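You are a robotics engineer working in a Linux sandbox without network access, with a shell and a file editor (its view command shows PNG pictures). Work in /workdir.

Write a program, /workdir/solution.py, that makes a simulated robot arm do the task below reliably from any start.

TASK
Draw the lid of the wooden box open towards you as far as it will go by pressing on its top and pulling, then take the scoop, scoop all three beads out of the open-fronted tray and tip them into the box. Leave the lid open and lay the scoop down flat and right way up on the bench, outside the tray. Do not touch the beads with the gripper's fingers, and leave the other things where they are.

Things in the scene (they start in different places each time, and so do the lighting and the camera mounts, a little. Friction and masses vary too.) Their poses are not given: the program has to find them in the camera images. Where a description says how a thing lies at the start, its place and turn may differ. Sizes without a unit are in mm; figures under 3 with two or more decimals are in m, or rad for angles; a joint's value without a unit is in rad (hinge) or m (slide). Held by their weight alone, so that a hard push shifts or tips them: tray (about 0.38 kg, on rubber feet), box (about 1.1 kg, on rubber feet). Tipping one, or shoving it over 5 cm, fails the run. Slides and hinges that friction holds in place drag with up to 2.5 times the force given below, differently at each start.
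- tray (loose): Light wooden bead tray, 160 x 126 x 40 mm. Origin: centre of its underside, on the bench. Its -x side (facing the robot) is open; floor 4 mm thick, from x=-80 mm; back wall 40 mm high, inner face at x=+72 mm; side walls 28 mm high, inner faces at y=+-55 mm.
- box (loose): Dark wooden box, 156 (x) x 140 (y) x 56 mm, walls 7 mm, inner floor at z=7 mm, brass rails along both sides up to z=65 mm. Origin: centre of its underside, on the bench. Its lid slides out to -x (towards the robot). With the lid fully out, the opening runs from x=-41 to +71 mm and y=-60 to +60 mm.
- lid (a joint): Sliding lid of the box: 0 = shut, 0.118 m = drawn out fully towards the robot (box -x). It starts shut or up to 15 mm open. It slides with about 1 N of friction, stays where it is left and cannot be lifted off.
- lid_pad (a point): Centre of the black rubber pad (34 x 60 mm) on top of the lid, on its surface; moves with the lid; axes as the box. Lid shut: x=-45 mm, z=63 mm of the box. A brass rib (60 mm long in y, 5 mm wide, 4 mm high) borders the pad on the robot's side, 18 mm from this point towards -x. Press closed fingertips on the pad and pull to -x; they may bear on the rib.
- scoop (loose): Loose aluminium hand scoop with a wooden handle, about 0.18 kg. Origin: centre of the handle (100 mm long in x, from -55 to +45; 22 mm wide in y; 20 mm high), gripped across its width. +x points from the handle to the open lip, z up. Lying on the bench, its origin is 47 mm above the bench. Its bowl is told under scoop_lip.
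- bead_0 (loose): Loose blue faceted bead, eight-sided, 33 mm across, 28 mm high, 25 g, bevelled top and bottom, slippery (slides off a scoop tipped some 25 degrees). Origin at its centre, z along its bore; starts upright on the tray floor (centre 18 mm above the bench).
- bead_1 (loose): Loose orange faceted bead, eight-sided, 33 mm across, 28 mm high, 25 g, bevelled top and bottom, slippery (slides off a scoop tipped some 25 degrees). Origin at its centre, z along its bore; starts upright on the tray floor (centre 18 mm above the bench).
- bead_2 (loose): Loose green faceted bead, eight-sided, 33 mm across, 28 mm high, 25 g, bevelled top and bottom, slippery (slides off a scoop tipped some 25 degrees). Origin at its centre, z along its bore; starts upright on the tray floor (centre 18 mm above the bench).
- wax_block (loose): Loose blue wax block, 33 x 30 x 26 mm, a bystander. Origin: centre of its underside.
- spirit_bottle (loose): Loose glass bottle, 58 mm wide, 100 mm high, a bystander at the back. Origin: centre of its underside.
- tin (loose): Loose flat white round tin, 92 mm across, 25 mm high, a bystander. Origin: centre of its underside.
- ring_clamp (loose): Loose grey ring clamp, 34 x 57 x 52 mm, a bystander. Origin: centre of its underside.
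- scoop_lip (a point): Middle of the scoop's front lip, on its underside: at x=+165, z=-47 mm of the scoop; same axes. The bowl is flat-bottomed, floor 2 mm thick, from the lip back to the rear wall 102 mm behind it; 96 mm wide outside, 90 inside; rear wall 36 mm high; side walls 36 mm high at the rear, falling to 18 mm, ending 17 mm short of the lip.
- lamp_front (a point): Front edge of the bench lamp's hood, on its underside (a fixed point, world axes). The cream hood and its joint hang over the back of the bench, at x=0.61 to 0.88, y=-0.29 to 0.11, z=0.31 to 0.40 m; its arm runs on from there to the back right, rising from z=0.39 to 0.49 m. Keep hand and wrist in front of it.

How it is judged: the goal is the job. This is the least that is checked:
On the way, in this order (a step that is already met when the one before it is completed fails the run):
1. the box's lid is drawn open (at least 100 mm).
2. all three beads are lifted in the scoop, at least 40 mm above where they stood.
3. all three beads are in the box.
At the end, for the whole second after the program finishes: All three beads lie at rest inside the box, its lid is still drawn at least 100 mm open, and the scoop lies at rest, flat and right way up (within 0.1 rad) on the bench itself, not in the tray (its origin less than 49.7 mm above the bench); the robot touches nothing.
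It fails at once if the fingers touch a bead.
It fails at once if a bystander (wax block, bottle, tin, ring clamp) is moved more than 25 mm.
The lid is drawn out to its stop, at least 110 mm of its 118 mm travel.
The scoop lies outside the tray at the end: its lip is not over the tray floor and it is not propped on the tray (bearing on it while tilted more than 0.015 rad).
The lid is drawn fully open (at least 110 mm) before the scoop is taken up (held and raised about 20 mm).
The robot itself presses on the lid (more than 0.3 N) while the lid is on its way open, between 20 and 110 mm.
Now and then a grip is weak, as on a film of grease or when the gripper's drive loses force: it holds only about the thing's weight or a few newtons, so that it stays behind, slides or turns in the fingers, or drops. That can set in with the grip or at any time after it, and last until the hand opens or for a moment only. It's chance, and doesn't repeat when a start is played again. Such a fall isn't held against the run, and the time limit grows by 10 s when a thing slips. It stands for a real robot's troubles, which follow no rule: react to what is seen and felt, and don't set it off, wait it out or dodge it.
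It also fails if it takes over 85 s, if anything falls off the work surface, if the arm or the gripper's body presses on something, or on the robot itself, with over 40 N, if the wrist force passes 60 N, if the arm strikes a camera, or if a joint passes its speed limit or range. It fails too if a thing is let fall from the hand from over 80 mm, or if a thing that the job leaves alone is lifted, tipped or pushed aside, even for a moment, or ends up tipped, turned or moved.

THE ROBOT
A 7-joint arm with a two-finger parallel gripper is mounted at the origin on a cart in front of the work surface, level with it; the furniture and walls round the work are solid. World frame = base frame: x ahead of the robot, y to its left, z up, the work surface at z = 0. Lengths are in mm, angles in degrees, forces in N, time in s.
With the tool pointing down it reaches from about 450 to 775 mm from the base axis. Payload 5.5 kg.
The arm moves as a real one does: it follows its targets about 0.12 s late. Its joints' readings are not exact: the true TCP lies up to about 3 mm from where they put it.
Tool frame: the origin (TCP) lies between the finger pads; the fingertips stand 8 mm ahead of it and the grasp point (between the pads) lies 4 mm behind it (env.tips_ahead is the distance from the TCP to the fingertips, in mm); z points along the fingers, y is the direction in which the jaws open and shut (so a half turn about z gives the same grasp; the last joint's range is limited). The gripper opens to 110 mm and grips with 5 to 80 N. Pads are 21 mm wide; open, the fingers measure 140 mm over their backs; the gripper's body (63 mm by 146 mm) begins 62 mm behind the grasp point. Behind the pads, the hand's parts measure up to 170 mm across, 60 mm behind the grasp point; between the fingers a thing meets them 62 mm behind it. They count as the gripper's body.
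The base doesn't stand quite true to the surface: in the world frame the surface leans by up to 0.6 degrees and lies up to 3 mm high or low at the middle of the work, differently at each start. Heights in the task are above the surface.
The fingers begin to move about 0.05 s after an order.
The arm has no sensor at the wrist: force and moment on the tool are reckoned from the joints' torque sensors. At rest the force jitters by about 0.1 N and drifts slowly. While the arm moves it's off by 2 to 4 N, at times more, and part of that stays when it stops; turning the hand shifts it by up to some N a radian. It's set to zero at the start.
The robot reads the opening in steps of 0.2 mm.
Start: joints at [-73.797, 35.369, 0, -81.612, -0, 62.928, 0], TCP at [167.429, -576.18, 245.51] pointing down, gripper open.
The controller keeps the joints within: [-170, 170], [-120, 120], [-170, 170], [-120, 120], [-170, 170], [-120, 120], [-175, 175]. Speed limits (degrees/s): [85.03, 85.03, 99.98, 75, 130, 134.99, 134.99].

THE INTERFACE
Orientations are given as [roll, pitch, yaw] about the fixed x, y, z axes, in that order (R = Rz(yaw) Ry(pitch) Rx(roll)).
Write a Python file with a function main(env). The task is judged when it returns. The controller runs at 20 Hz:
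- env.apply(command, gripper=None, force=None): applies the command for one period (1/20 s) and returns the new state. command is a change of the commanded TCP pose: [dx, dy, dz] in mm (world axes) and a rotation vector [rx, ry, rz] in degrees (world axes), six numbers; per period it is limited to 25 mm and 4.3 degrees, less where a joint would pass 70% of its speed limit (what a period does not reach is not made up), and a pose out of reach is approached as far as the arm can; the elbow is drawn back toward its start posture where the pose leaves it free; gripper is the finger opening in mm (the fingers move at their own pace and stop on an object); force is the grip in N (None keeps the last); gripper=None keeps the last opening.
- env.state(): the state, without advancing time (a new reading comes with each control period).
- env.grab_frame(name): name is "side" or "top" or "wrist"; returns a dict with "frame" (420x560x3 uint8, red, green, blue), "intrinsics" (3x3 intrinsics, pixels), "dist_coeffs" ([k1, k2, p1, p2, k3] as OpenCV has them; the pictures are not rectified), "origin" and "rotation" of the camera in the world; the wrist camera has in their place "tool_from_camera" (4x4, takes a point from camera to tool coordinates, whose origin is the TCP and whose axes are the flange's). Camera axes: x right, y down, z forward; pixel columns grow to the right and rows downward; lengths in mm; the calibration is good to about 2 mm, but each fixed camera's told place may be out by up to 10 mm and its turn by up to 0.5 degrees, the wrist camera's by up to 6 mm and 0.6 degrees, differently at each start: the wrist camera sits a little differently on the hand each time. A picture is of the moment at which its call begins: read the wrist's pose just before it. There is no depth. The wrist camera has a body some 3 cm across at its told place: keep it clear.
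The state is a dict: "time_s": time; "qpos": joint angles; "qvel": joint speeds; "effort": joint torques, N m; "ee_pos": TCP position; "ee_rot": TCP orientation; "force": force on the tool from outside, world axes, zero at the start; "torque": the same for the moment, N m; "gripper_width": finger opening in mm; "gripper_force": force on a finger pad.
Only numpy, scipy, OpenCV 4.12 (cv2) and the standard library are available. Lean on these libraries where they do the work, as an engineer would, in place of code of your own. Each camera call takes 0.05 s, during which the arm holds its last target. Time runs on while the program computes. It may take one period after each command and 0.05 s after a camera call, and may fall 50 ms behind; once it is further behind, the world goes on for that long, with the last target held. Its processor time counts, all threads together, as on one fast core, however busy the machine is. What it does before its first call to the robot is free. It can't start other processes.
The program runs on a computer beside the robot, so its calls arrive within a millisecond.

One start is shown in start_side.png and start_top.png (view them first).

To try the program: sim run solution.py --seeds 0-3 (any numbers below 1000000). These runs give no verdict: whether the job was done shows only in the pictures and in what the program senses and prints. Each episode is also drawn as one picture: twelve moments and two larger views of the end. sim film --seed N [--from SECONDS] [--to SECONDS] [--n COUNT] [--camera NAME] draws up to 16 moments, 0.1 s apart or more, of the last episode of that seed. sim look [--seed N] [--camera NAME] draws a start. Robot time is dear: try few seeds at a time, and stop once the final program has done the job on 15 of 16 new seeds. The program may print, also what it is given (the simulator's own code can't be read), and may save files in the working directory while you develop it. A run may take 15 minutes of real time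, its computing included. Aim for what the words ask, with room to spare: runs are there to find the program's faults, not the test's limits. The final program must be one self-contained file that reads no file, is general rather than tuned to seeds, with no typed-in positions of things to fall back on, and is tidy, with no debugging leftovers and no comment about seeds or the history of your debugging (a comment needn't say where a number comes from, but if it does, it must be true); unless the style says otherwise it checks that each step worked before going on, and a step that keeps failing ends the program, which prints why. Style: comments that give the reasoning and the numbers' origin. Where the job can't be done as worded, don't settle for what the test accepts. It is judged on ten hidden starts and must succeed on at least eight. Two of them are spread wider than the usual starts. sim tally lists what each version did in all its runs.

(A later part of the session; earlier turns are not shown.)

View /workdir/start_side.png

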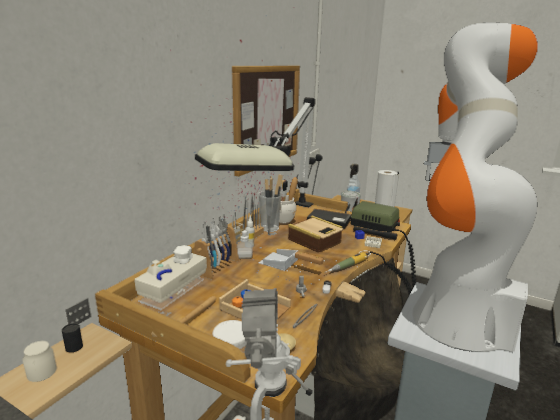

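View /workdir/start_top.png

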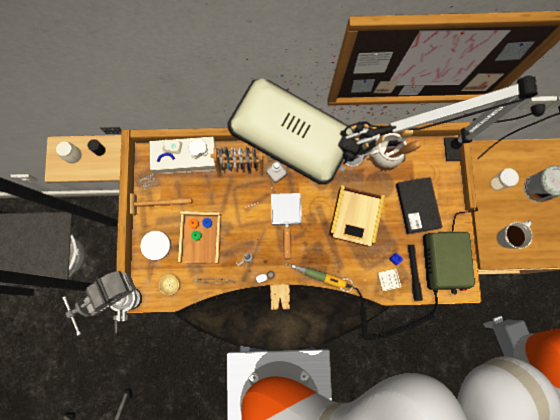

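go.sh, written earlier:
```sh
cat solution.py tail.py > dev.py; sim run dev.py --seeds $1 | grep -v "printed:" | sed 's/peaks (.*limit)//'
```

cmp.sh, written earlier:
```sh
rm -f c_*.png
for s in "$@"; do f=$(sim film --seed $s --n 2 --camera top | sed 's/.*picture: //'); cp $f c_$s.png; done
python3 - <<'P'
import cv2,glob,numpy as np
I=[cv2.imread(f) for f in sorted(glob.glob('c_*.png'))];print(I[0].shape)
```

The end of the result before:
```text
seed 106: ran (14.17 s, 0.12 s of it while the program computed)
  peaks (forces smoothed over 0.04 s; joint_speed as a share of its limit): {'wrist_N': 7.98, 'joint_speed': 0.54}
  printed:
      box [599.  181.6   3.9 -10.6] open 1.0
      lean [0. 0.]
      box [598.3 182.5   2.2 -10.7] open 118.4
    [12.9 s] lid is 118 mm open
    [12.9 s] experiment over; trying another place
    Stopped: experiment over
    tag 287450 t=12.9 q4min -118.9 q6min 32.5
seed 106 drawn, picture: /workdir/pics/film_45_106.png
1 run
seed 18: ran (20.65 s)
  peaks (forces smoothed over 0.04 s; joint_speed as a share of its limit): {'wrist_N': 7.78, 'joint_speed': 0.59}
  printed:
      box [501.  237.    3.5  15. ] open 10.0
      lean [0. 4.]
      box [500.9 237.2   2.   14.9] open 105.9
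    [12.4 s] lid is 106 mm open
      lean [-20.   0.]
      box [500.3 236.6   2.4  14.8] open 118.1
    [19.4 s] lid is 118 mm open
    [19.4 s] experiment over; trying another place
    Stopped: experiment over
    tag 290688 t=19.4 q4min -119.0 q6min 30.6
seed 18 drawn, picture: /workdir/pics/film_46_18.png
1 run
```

```bash
cd /workdir; md5sum solution.py; sim run solution.py --seeds 200-207 | grep -v "printed:\|drawn" | sed 's/peaks (.*limit)//'; bash cmp.sh $(seq 200 207)
```

View /workdir/m.png

View /workdir/m2.png

```text
398c7bce7d2aabe30bec88bd3884e090  solution.py
seed 200: ran (52.95 s, 0.25 s of it while the program computed)
  : {'wrist_N': 22.15, 'joint_speed': 0.58}
    [11.2 s] lid is 119 mm open
    [18.8 s] scoop taken
    [24.2 s] front bead raked aside
    [35.5 s] 3 beads in the scoop
    [44.6 s] beads tipped out
    [51.6 s] scoop laid down, lid 119 mm open, 3 beads seen in the box
seed 201: ran (53.38 s, 0.38 s of it while the program computed)
  : {'wrist_N': 18.66, 'joint_speed': 0.56}
    [10.8 s] lid is 118 mm open
    [18.0 s] scoop taken
    [23.9 s] front bead raked aside
    [35.2 s] 3 beads in the scoop
    [44.3 s] beads tipped out
    [52.1 s] scoop laid down, lid 117 mm open, 3 beads seen in the box
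seed 202: ran (54.21 s, 0.46 s of it while the program computed)
  : {'wrist_N': 8.11, 'joint_speed': 0.66}
    [12.6 s] lid is 118 mm open
    [20.2 s] scoop taken
    [25.6 s] front bead raked aside
    [36.6 s] 3 beads in the scoop
    [45.8 s] beads tipped out
    [52.9 s] scoop laid down, lid 118 mm open, 3 beads seen in the box
seed 203: ran (46.43 s, 0.18 s of it while the program computed)
  : {'wrist_N': 9.27, 'joint_speed': 0.65}
    [11.1 s] lid is 118 mm open
    [18.2 s] scoop taken
    [29.3 s] 3 beads in the scoop
    [37.8 s] beads tipped out
    [45.1 s] scoop laid down, lid 118 mm open, 3 beads seen in the box
seed 204: ran (53.93 s, 0.38 s of it while the program computed)
  : {'wrist_N': 7.05, 'joint_speed': 0.51}
    [11.8 s] lid is 117 mm open
    [19.1 s] scoop taken
    [25.0 s] front bead raked aside
    [35.9 s] 3 beads in the scoop
    [45.7 s] beads tipped out
    [52.6 s] scoop laid down, lid 117 mm open, 3 beads seen in the box
seed 205: ran (54.82 s, 0.27 s of it while the program computed)
  : {'wrist_N': 8.69, 'joint_speed': 0.57}
    [12.4 s] lid is 118 mm open
    [19.4 s] the grip is weak
    [21.4 s] scoop taken
    [26.9 s] front bead raked aside
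    [38.0 s] 3 beads in the scoop
    [46.7 s] beads tipped out
    [53.5 s] scoop laid down, lid 119 mm open, 3 beads seen in the box
seed 206: ran (53.14 s, 0.34 s of it while the program computed)
  : {'wrist_N': 17.14, 'joint_speed': 0.64}
    [11.3 s] lid is 119 mm open
    [18.5 s] scoop taken
    [24.3 s] front bead raked aside
    [35.3 s] 3 beads in the scoop
    [44.1 s] beads tipped out
    [51.8 s] scoop laid down, lid 119 mm open, 3 beads seen in the box
seed 207: ran (52.83 s, 0.28 s of it while the program computed)
  : {'wrist_N': 12.42, 'joint_speed': 0.7}
    [11.1 s] lid is 117 mm open
    [18.6 s] scoop taken
    [24.4 s] front bead raked aside
    [35.1 s] 3 beads in the scoop
    [43.8 s] beads tipped out
    [51.5 s] scoop laid down, lid 116 mm open, 3 beads seen in the box
8 run
(450, 1200, 3)
```

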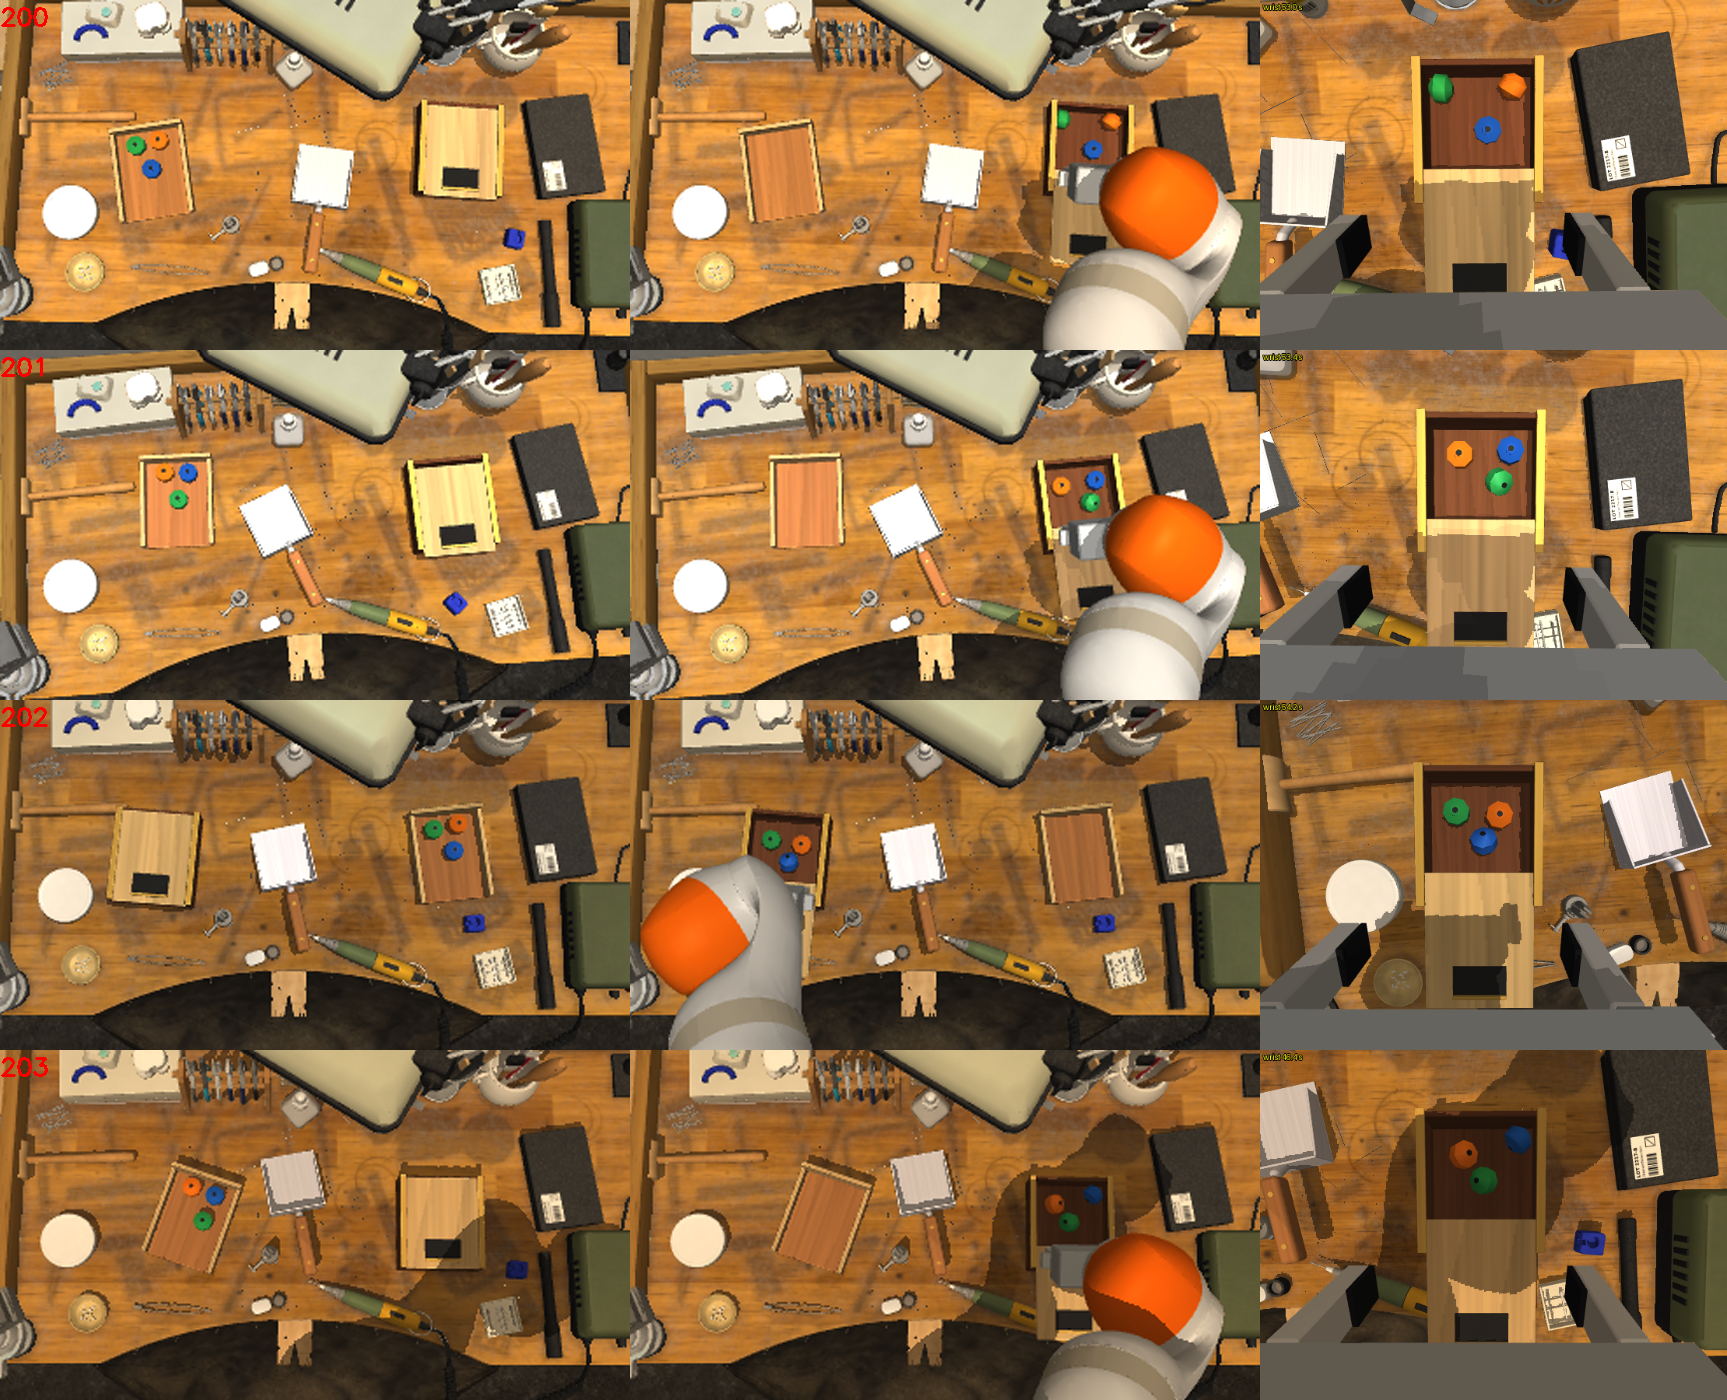

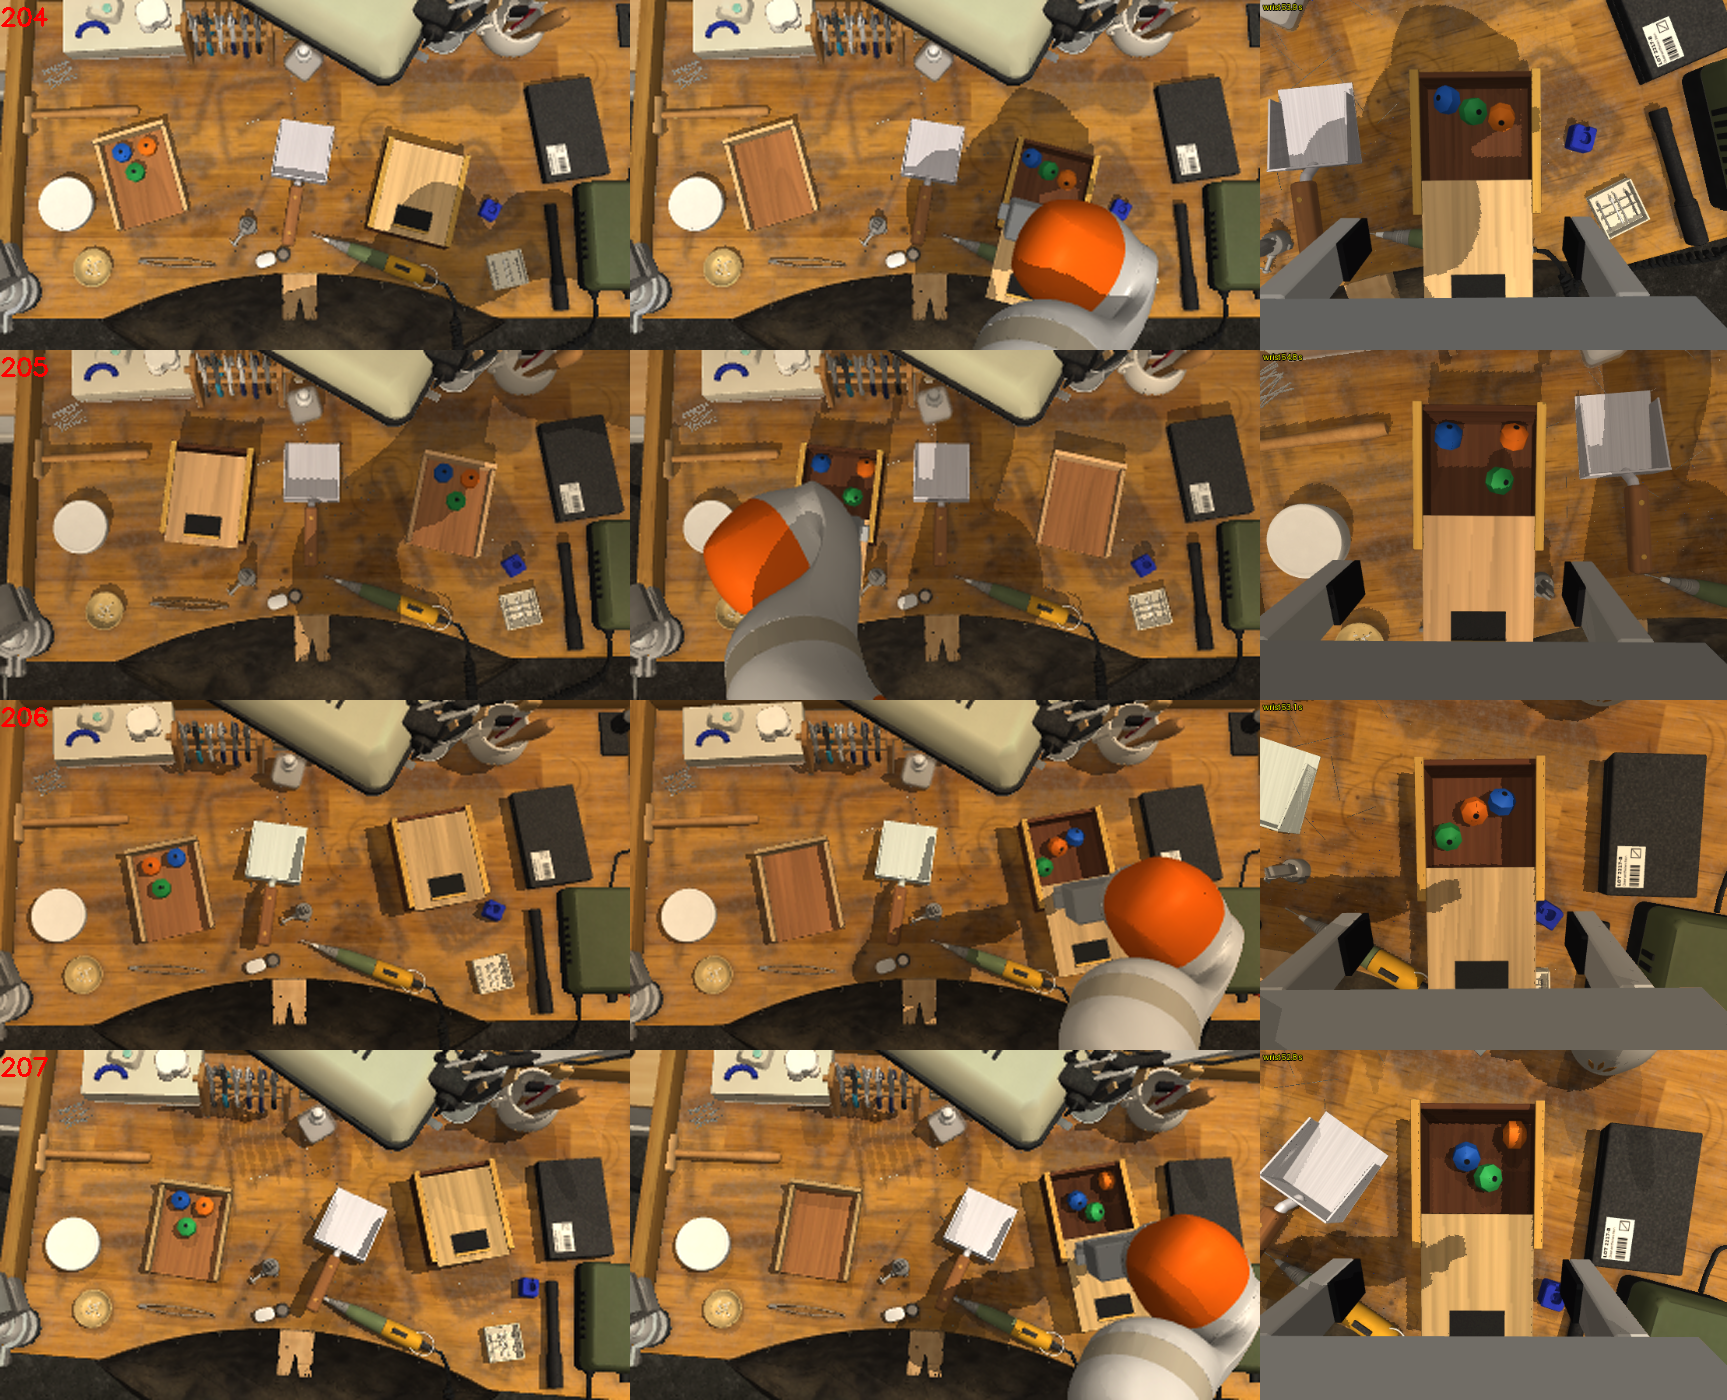

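```bash
cd /workdir; sh go.sh 200 | tee o.txt | head -3; T=$(grep tag o.txt | awk '{print $2}'); cat > pk.py <<'E'
import pickle,sys,numpy as np
np.set_printoptions(precision=1,suppress=True,linewidth=200)
log,_=pickle.load(open(f'd/r_{sys.argv[1]}.pkl','rb'))
F=np.array([l[0]['force'] for l in log]);from scipy.ndimage import median_filter
d=np.linalg.norm(F-median_filter(F,(61,1)),axis=1)
for i in np.flatnonzero(d>6): s,c,n=log[i];print('%.2f'%s['time_s'],s['ee_pos'],s['force'],s['torque'],round(s['gripper_force'],1),n[1:4])
E
python3 pk.py $T
```

```text
seed 200: ran (52.98 s, 0.28 s of it while the program computed)
  : {'wrist_N': 21.05, 'joint_speed': 0.58}
      box [ 586.  -289.     4.6   -3. ] open 7.4
5.46 [ 533.7 -286.3   73.3] [-0.6  0.4  6.6] [ 0.1  0.3 -0.2] 3.5 ['touch', 'pull_lid', 'w']
48.83 [461.6 -48.6  44.6] [-3.  -0.2 17.4] [ 0.3  0.  -0.1] 80.0 ['touch', 'set_down', 'w']
48.88 [461.7 -48.6  44.5] [-5.3  0.3 24.9] [ 0.3  0.  -0.1] 80.0 ['touch', 'set_down', 'w']
48.92 [461.8 -48.6  44.6] [-0.5 -0.4 12.6] [ 0.2 -0.3 -0.1] 80.0 ['wait', 'let_go', 'set_down']
```

```bash
cd /workdir && md5sum solution.py && grep -n "def set_down" -A45 solution.py && cat cmp.sh && sim tally | tail -30
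```

```text
398c7bce7d2aabe30bec88bd3884e090  solution.py
670:    def set_down(self, place):
671-        """Lowers the scoop, whose lip is over its place, until it lies flat; lets go."""
672-        arm, lip = self.arm, self.held @ LIP
673-        tilt = self.set_down_tilt(place)
674-        arm.move(raised(place @ LIP @ pose(pitch=tilt), 4 + tilt / 4), frame=lip, speed=150, ramp=0.35)
675-        arm.watch = None
676-        arm.touch(8 + tilt / 2, 6 + tilt / 3, 2.5)
677-        if tilt > 1.5:
678-            # With the lip down and the grip eased, the pads act as a hinge.
679-            arm.grip = 5
680-            hinge = pose(*transform(inv(self.held), 4 * Z))
681-            swing = [(place @ LIP @ pose(pitch=t) @ inv(LIP) @ hinge)[:3, 3] for t in np.linspace(tilt, 0.5, 6)]
682-            turn = coords(arm.target)[3:]
683-            arm.move(*(pose(*p, *turn) for p in swing[1:]), frame=pose(z=4), speed=60, ramp=0.3)
684-        self.let_go(place)
685-
686-    def let_go(self, place):
687-        """Opens the fingers and sees how the scoop has come to lie."""
688-        arm = self.arm
689-        arm.opening, self.held = JAWS_CLEAR, None
690-        arm.wait(0.3)
691-        view = arm.look()
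692-        guess = BOWL.search(view, place, yaws(10, 1), span(24, 1.5), span(12, 1.5))
693-        self.scoop, agree = BOWL.refine(view, guess, [5, 5, 3, 3, 3, 3])
694-        if agree < 0.5:
695-            self.find_fallen_scoop(place)
696-        else:
697-            self.level_if_flat(view)
698-
699:    def set_down_tilt(self, place):
700-        """0 if the hand can put the scoop down level, else the tilt it hangs at."""
701-        hand = place @ inv(self.held)
702-        if reachable(pose(3) @ hand) and coords(hand)[4] > -22:
703-            return 0.0
704-        return max(coords(grasp(self.lean) @ self.held)[4], 0.0)
705-
706-    def take_home(self):
707-        lip = self.held @ LIP
708-        over = self.home @ LIP @ pose(pitch=self.set_down_tilt(self.home))
709-        away = np.linalg.norm((self.arm.target @ lip - over)[:2, 3])
710-        if away > 25:
711-            height = OVER_LOW_THINGS + 15  # it may droop on the way
712-            self.arm.move(self.lift_clear(height), raised(over, height), frame=lip, speed=220)
713-            if not self.arm.watch and not self.reassess():
714-                return
715-        self.set_down(self.home)
716-
717-    # ---- when the grip fails
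718-
719-    def find_fallen_scoop(self, last):
720-        """The scoop may have come to rest on or against something, so all six
721-        coordinates are fitted, first from afar and then from close by."""
722-        arm = self.arm
723-        arm.move(raised(arm.target, 40))
724-        arm.opening, self.held = 110, None
725-        x, y, _, _, _, yaw = coords(last @ BOWL_CENTRE)
726-        self.hover(pose(x - 20, y), 230)
727-        view = arm.look()
728-        dx, dy, _ = view.spot(SILVER, pose(x, y, 30), span(100, 3), span(120, 3), 42, 82)
729-        turns = [pose(pitch=p, yaw=yaw + a) @ inv(BOWL_CENTRE) for p in (-15, 0, 15, 30) for a in span(48, 4)]
730-        T = BOWL.search(view, pose(x + dx, y + dy, 35), turns, span(27, 3), span(27, 3), span(36, 12))
731-        T, _ = BOWL.refine(view, T, [5, 5, 10, 10, 10, 4], (7, 5, 3, 2))
732-        self.hover(T @ pose(80), T[2, 3] + 70)
733-        view = arm.look()
734-        turns = [pose(roll=r, pitch=p) @ inv(BOWL_CENTRE) for r in span(8, 4) for p in span(8, 4)]
735-        T = BOWL.search(view, T @ BOWL_CENTRE, turns, span(8, 2), span(8, 2), span(12, 3))
736-        self.scoop, agree = BOWL.refine(view, T, [4, 4, 6, 8, 8, 3])
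737-        if agree < 0.5:
738-            raise Failure("the scoop has fallen and cannot be made out")
739-        self.level_if_flat(view)
740-
741-    def reassess(self):
742-        """Brings the scoop's pose up to date; False if it has left the hand."""
743-        self.arm.settle()
744-        self.arm.wait(0.1)  # empty fingers need this long to shut
rm -f c_*.png
for s in "$@"; do f=$(sim film --seed $s --n 2 --camera top | sed 's/.*picture: //'); cp $f c_$s.png; done
python3 - <<'P'
import cv2,glob,numpy as np
I=[cv2.imread(f) for f in sorted(glob.glob('c_*.png'))];print(I[0].shape)
E=[]
for f in sorted(glob.glob('c_*.png')):
    s=f[2:-4]; e=cv2.imread(sorted(glob.glob(f'pics/film_*_{s}.png'))[-1])[675:]; a=cv2.imread(f)
    w=a.shape[0]*4//3; a=cv2.resize(a[:,:w],(600,450),interpolation=cv2.INTER_CUBIC)
    z=lambda i:cv2.resize(i[150:350,130:490],(630,350),interpolation=cv2.INTER_CUBIC)
    r=np.hstack([z(a),z(e[:,600:]),cv2.resize(e[:,:600],(467,350))]);cv2.putText(r,s,(0,25),0,.8,(0,0,255),2);E.append(r)
cv2.imwrite('m.png',np.vstack(E[:4]));cv2.imwrite('m2.png',np.vstack(E[4:]))
P
versions 1-8: 21 runs
version 9, dev.py: 3 runs, on seeds 18,20,22; peak wrist force 12 N, highest fall 44 mm, largest shift of a thing to be left alone 0 mm
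version 10, dev.py: 4 runs, on seeds 18,20-22; peak wrist force 11 N, highest fall 69 mm, largest shift of a thing to be left alone 1 mm
version 11, dev.py: 3 runs, on seeds 2,4,14; peak wrist force 8 N, highest fall 107 mm, largest shift of a thing to be left alone 1 mm
version 12, dev.py: 1 runs, on seeds 14; peak wrist force 9 N, highest fall 88 mm, largest shift of a thing to be left alone 1 mm
version 13, dev.py: 1 runs, on seeds 16; peak wrist force 6 N, highest fall 40 mm, largest shift of a thing to be left alone 0 mm
version 14, dev.py: 1 runs, on seeds 16; peak wrist force 8 N, highest fall 30 mm, largest shift of a thing to be left alone 0 mm
version 15, solution.py: 8 runs, on seeds 100-107; peak wrist force 10 N, highest fall 53 mm, largest shift of a thing to be left alone 1 mm
version 16, dev.py: 2 runs, on seeds 100,106; peak wrist force 8 N, highest fall 0 mm, largest shift of a thing to be left alone 0 mm
version 17, dev.py: 1 runs, on seeds 106; peak wrist force 8 N, highest fall 0 mm, largest shift of a thing to be left alone 0 mm
version 18, dev.py: 1 runs, on seeds 18; peak wrist force 8 N, highest fall 0 mm, largest shift of a thing to be left alone 0 mm
version 19, solution.py as it stands: 8 runs, on seeds 200-207; peak wrist force 22 N, highest fall 47 mm, largest shift of a thing to be left alone 0 mm
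version 20, dev.py: 1 runs, on seeds 200; peak wrist force 21 N, highest fall 40 mm, largest shift of a thing to be left alone 0 mm
```

```bash
cd /workdir && sim run solution.py --seeds 208-215 | grep -v "printed:\|drawn" | sed 's/peaks (.*limit)//' ; bash cmp.sh $(seq 208 215)
```

```text
seed 208: ran (47.08 s, 0.23 s of it while the program computed)
  : {'wrist_N': 7.98, 'joint_speed': 0.58}
    [12.3 s] lid is 119 mm open
    [19.2 s] scoop taken
    [30.2 s] 3 beads in the scoop
    [38.6 s] beads tipped out
    [45.8 s] scoop laid down, lid 118 mm open, 3 beads seen in the box
seed 209: ran (54.38 s, 0.33 s of it while the program computed)
  : {'wrist_N': 19.29, 'joint_speed': 0.58}
    [12.6 s] lid is 118 mm open
    [20.6 s] scoop taken
    [26.1 s] front bead raked aside
    [36.9 s] 3 beads in the scoop
    [46.2 s] beads tipped out
    [53.1 s] scoop laid down, lid 118 mm open, 3 beads seen in the box
seed 210: ran (69.58 s, 0.48 s of it while the program computed)
  : {'wrist_N': 8.45, 'joint_speed': 0.65}
    [12.5 s] lid is 118 mm open
    [19.9 s] scoop taken
    [24.4 s] the grip has slipped
    [35.8 s] scoop taken
    [41.3 s] front bead raked aside
    [52.4 s] 3 beads in the scoop
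    [61.2 s] beads tipped out
    [68.3 s] scoop laid down, lid 118 mm open, 3 beads seen in the box
seed 211: ran (46.31 s, 0.31 s of it while the program computed)
  : {'wrist_N': 8.19, 'joint_speed': 0.47}
    [11.2 s] lid is 117 mm open
    [17.9 s] scoop taken
    [28.7 s] 3 beads in the scoop
    [37.4 s] beads tipped out
    [45.0 s] scoop laid down, lid 117 mm open, 3 beads seen in the box
seed 212: ran (46.95 s, 0.35 s of it while the program computed)
  : {'wrist_N': 10.51, 'joint_speed': 0.46}
    [11.1 s] lid is 118 mm open
    [18.3 s] scoop taken
    [29.8 s] 3 beads in the scoop
    [38.8 s] beads tipped out
    [45.6 s] scoop laid down, lid 118 mm open, 3 beads seen in the box
seed 213: ran (51.4 s, 0.3 s of it while the program computed)
  : {'wrist_N': 8.59, 'joint_speed': 0.66}
    [11.5 s] lid is 119 mm open
    [18.2 s] scoop taken
    [24.0 s] front bead raked aside
    [35.0 s] 3 beads in the scoop
    [43.2 s] beads tipped out
    [50.1 s] scoop laid down, lid 118 mm open, 3 beads seen in the box
seed 214: ran (53.83 s, 0.43 s of it while the program computed)
  : {'wrist_N': 8.03, 'joint_speed': 0.49}
    [11.4 s] lid is 118 mm open
    [18.3 s] the grip is weak
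    [20.2 s] scoop taken
    [25.4 s] front bead raked aside
    [36.3 s] 3 beads in the scoop
    [45.0 s] beads tipped out
    [52.5 s] scoop laid down, lid 118 mm open, 3 beads seen in the box
seed 215: ran (53.32 s, 0.42 s of it while the program computed)
  : {'wrist_N': 7.79, 'joint_speed': 0.58}
    [12.1 s] lid is 117 mm open
    [19.3 s] scoop taken
    [24.8 s] front bead raked aside
    [35.5 s] 3 beads in the scoop
    [44.5 s] beads tipped out
    [52.0 s] scoop laid down, lid 118 mm open, 3 beads seen in the box
8 run
(450, 1200, 3)
```

View /workdir/m.png

View /workdir/m2.png

```bash
cd /workdir && sim tally | tail -12; md5sum solution.py; grep -n -i "seed\|debug\|open(\|TODO" solution.py
```

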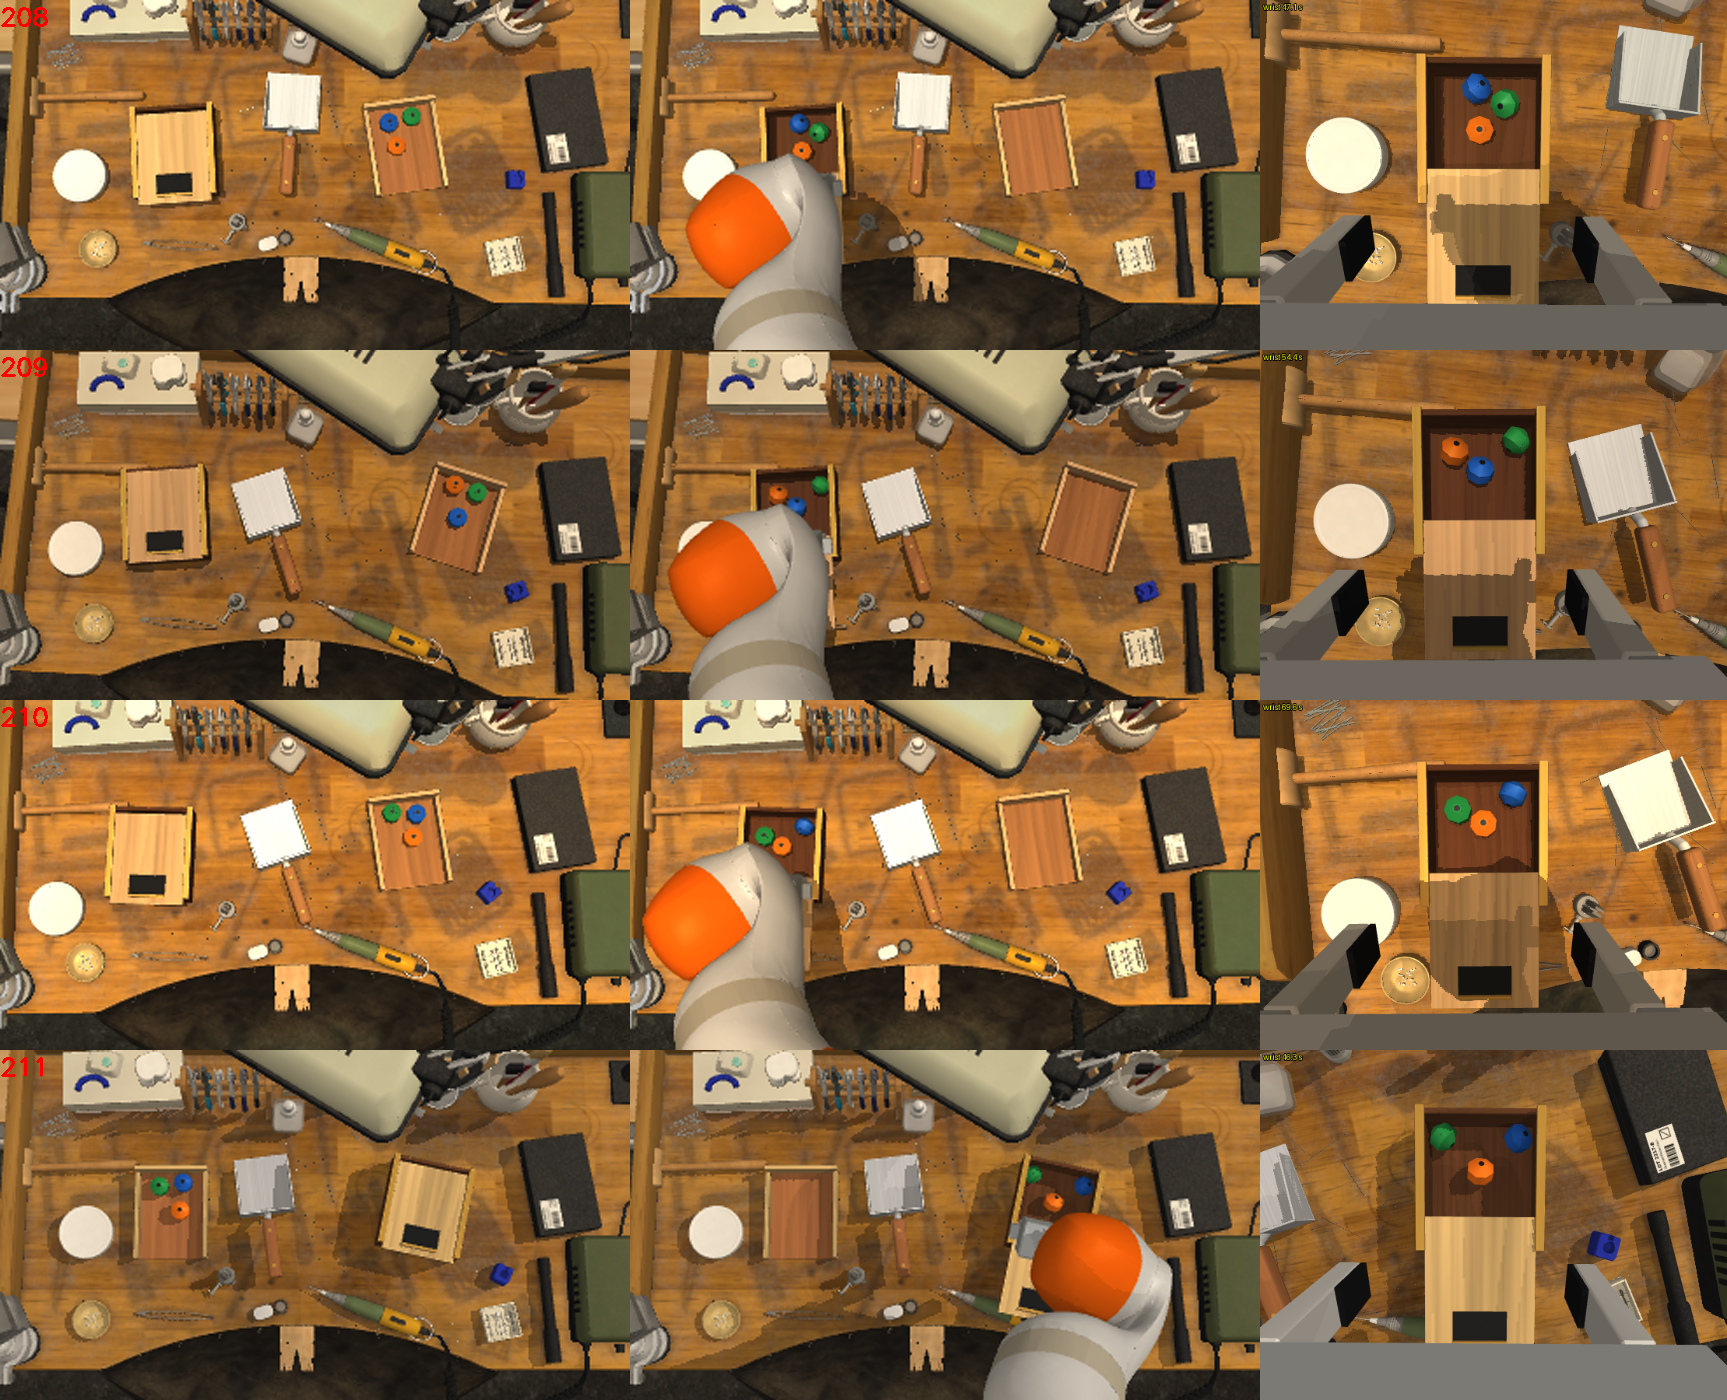

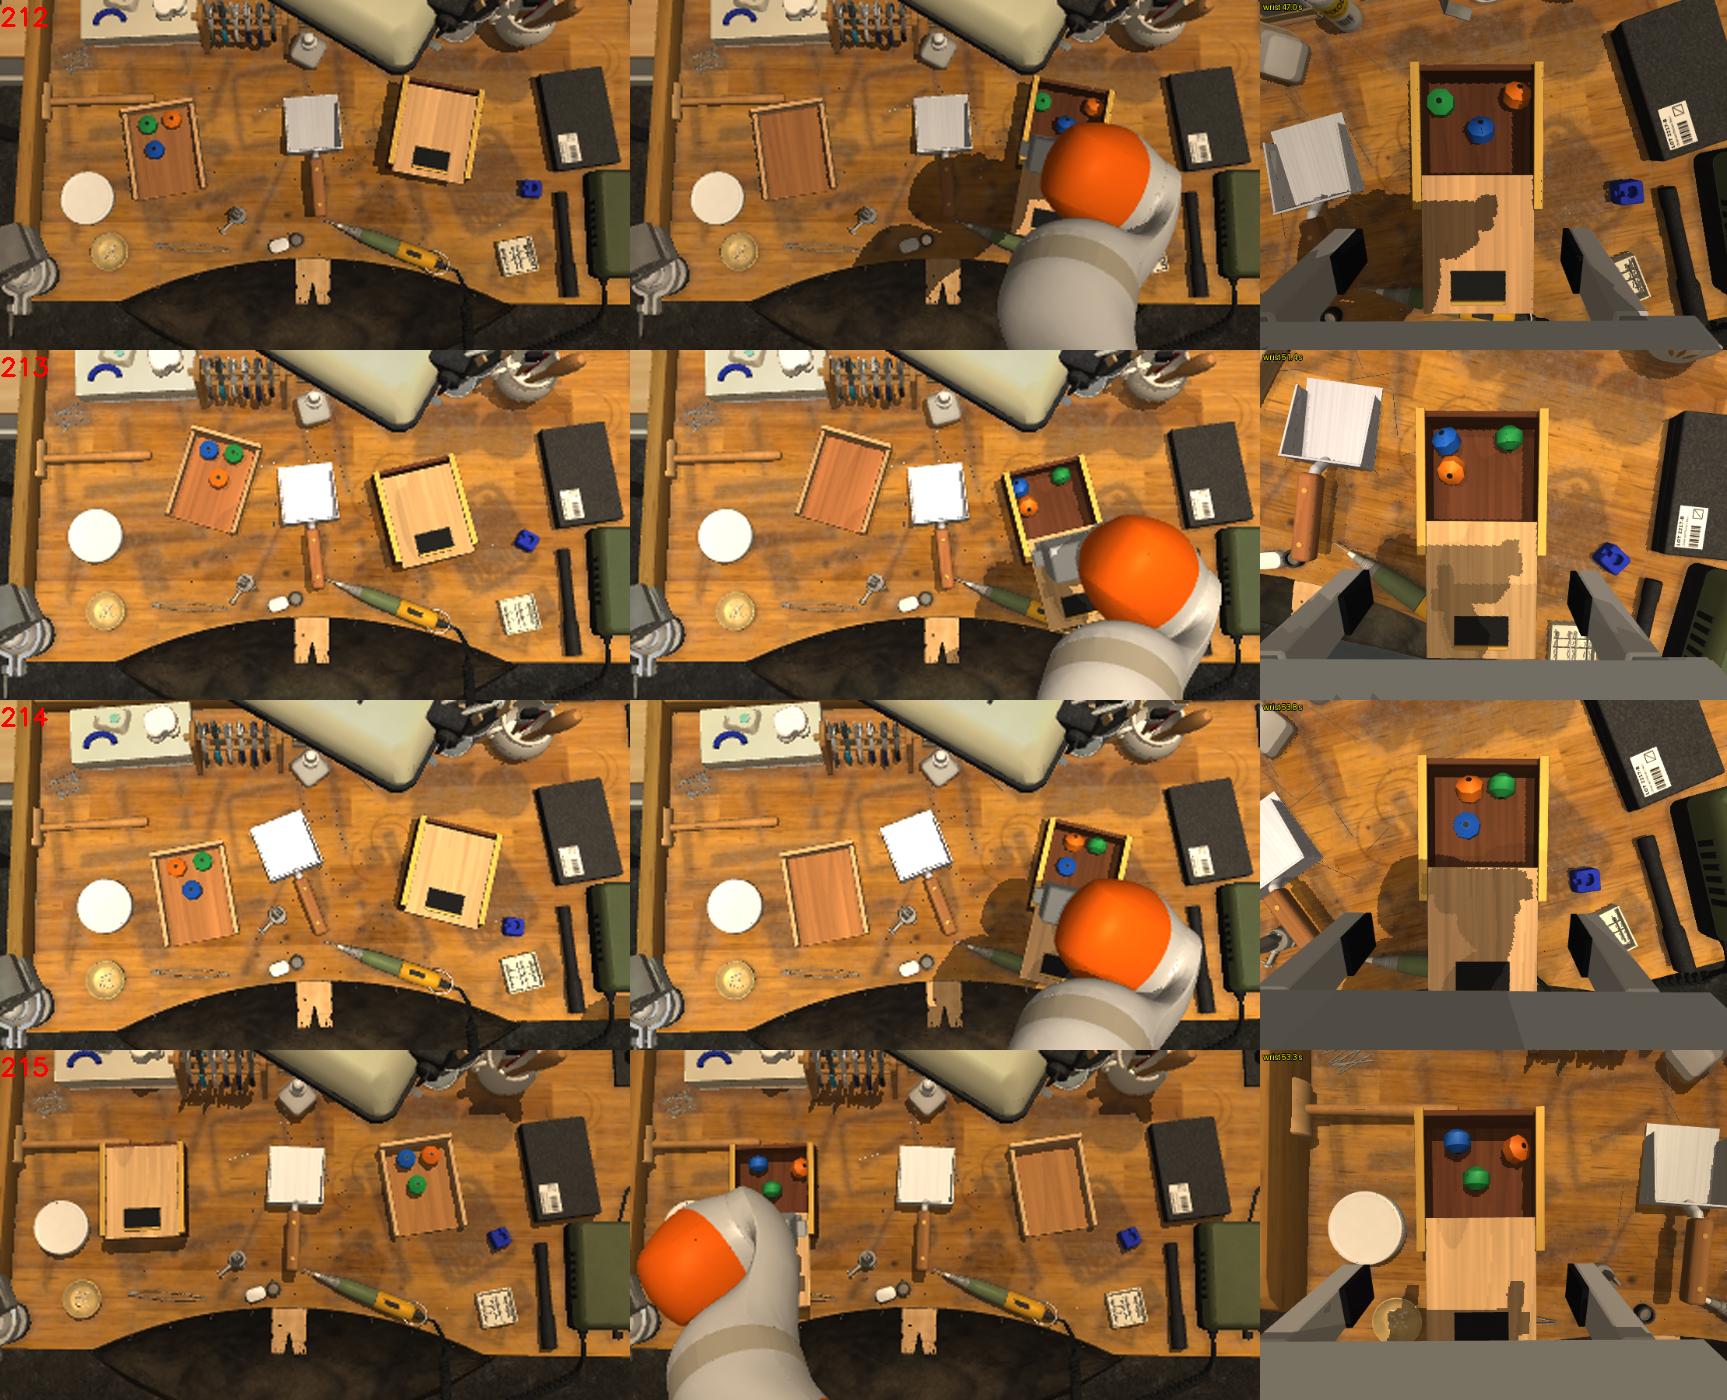

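```text
version 9, dev.py: 3 runs, on seeds 18,20,22; peak wrist force 12 N, highest fall 44 mm, largest shift of a thing to be left alone 0 mm
version 10, dev.py: 4 runs, on seeds 18,20-22; peak wrist force 11 N, highest fall 69 mm, largest shift of a thing to be left alone 1 mm
version 11, dev.py: 3 runs, on seeds 2,4,14; peak wrist force 8 N, highest fall 107 mm, largest shift of a thing to be left alone 1 mm
version 12, dev.py: 1 runs, on seeds 14; peak wrist force 9 N, highest fall 88 mm, largest shift of a thing to be left alone 1 mm
version 13, dev.py: 1 runs, on seeds 16; peak wrist force 6 N, highest fall 40 mm, largest shift of a thing to be left alone 0 mm
version 14, dev.py: 1 runs, on seeds 16; peak wrist force 8 N, highest fall 30 mm, largest shift of a thing to be left alone 0 mm
version 15, solution.py: 8 runs, on seeds 100-107; peak wrist force 10 N, highest fall 53 mm, largest shift of a thing to be left alone 1 mm
version 16, dev.py: 2 runs, on seeds 100,106; peak wrist force 8 N, highest fall 0 mm, largest shift of a thing to be left alone 0 mm
version 17, dev.py: 1 runs, on seeds 106; peak wrist force 8 N, highest fall 0 mm, largest shift of a thing to be left alone 0 mm
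version 18, dev.py: 1 runs, on seeds 18; peak wrist force 8 N, highest fall 0 mm, largest shift of a thing to be left alone 0 mm
version 19, solution.py as it stands: 16 runs, on seeds 200-215; peak wrist force 22 N, highest fall 47 mm, largest shift of a thing to be left alone 1 mm
version 20, dev.py: 1 runs, on seeds 200; peak wrist force 21 N, highest fall 40 mm, largest shift of a thing to be left alone 0 mm
398c7bce7d2aabe30bec88bd3884e090  solution.py
```

```bash
cd /workdir && sim film --seed 210 --from 21 --to 36 --n 12 --camera side; sim film --seed 200 --n 16 --from 17 --camera side; sim tally --help 2>&1 | head -20; sim tally | head -5
```

```text
picture: /workdir/pics/part_27_210.png
picture: /workdir/pics/part_28_200.png
usage: sim tally [-h] [program]

positional arguments:
  program

options:
  -h, --help  show this help message and exit
versions 1-8: 21 runs
version 9, dev.py: 3 runs, on seeds 18,20,22; peak wrist force 12 N, highest fall 44 mm, largest shift of a thing to be left alone 0 mm
version 10, dev.py: 4 runs, on seeds 18,20-22; peak wrist force 11 N, highest fall 69 mm, largest shift of a thing to be left alone 1 mm
version 11, dev.py: 3 runs, on seeds 2,4,14; peak wrist force 8 N, highest fall 107 mm, largest shift of a thing to be left alone 1 mm
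version 12, dev.py: 1 runs, on seeds 14; peak wrist force 9 N, highest fall 88 mm, largest shift of a thing to be left alone 1 mm
```

View /workdir/pics/part_27_210.png

View /workdir/pics/part_28_200.png

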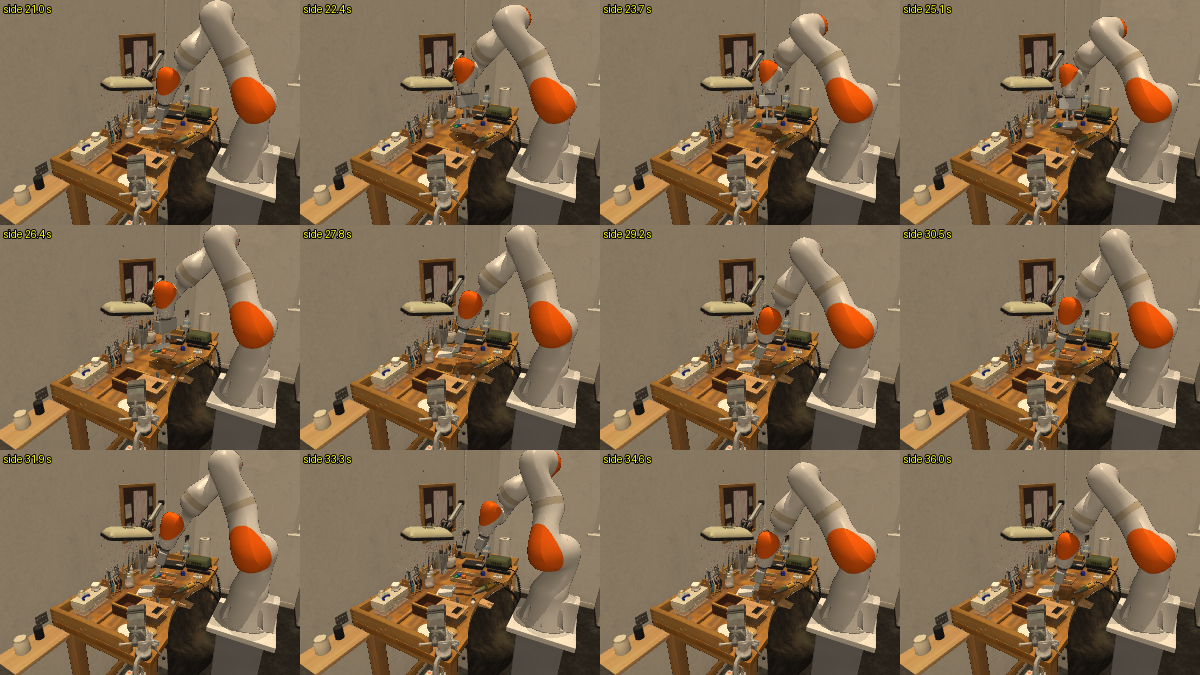

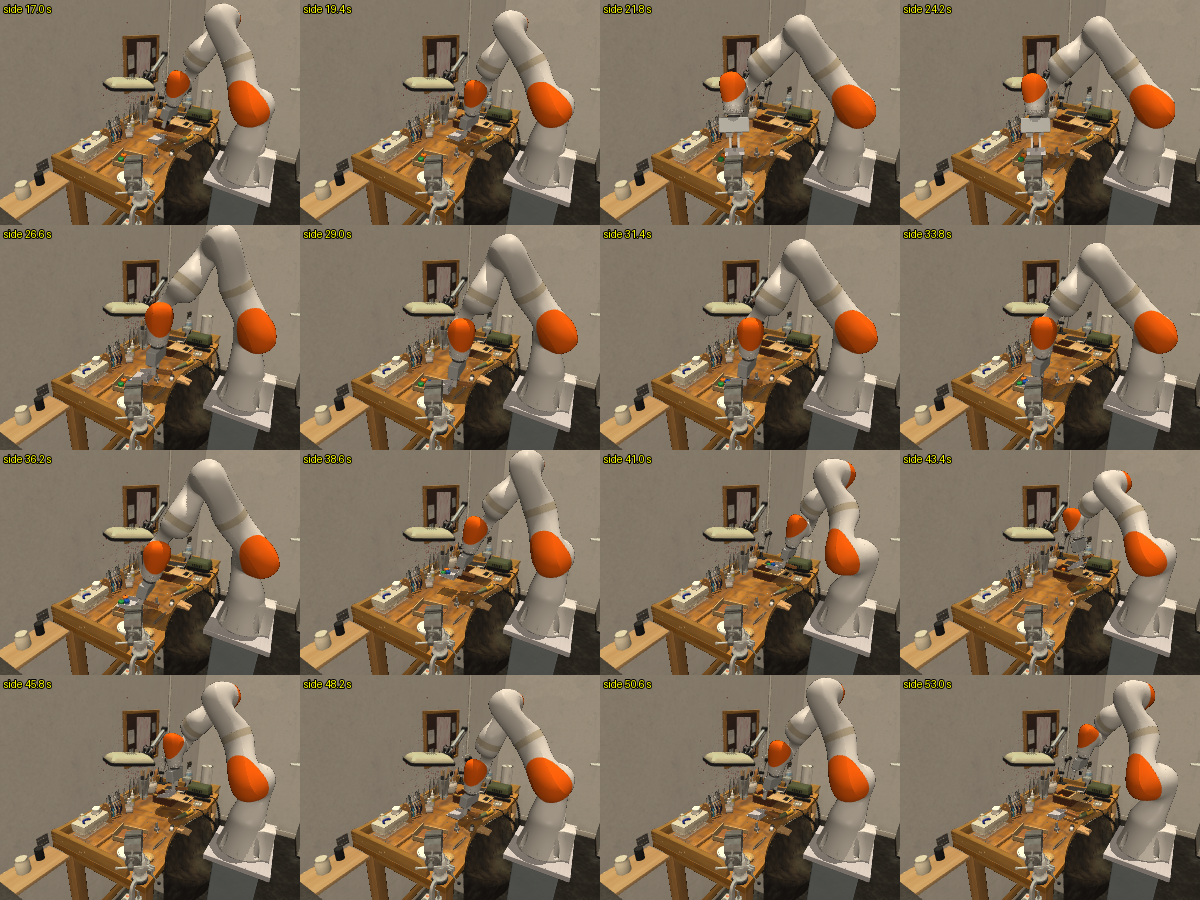

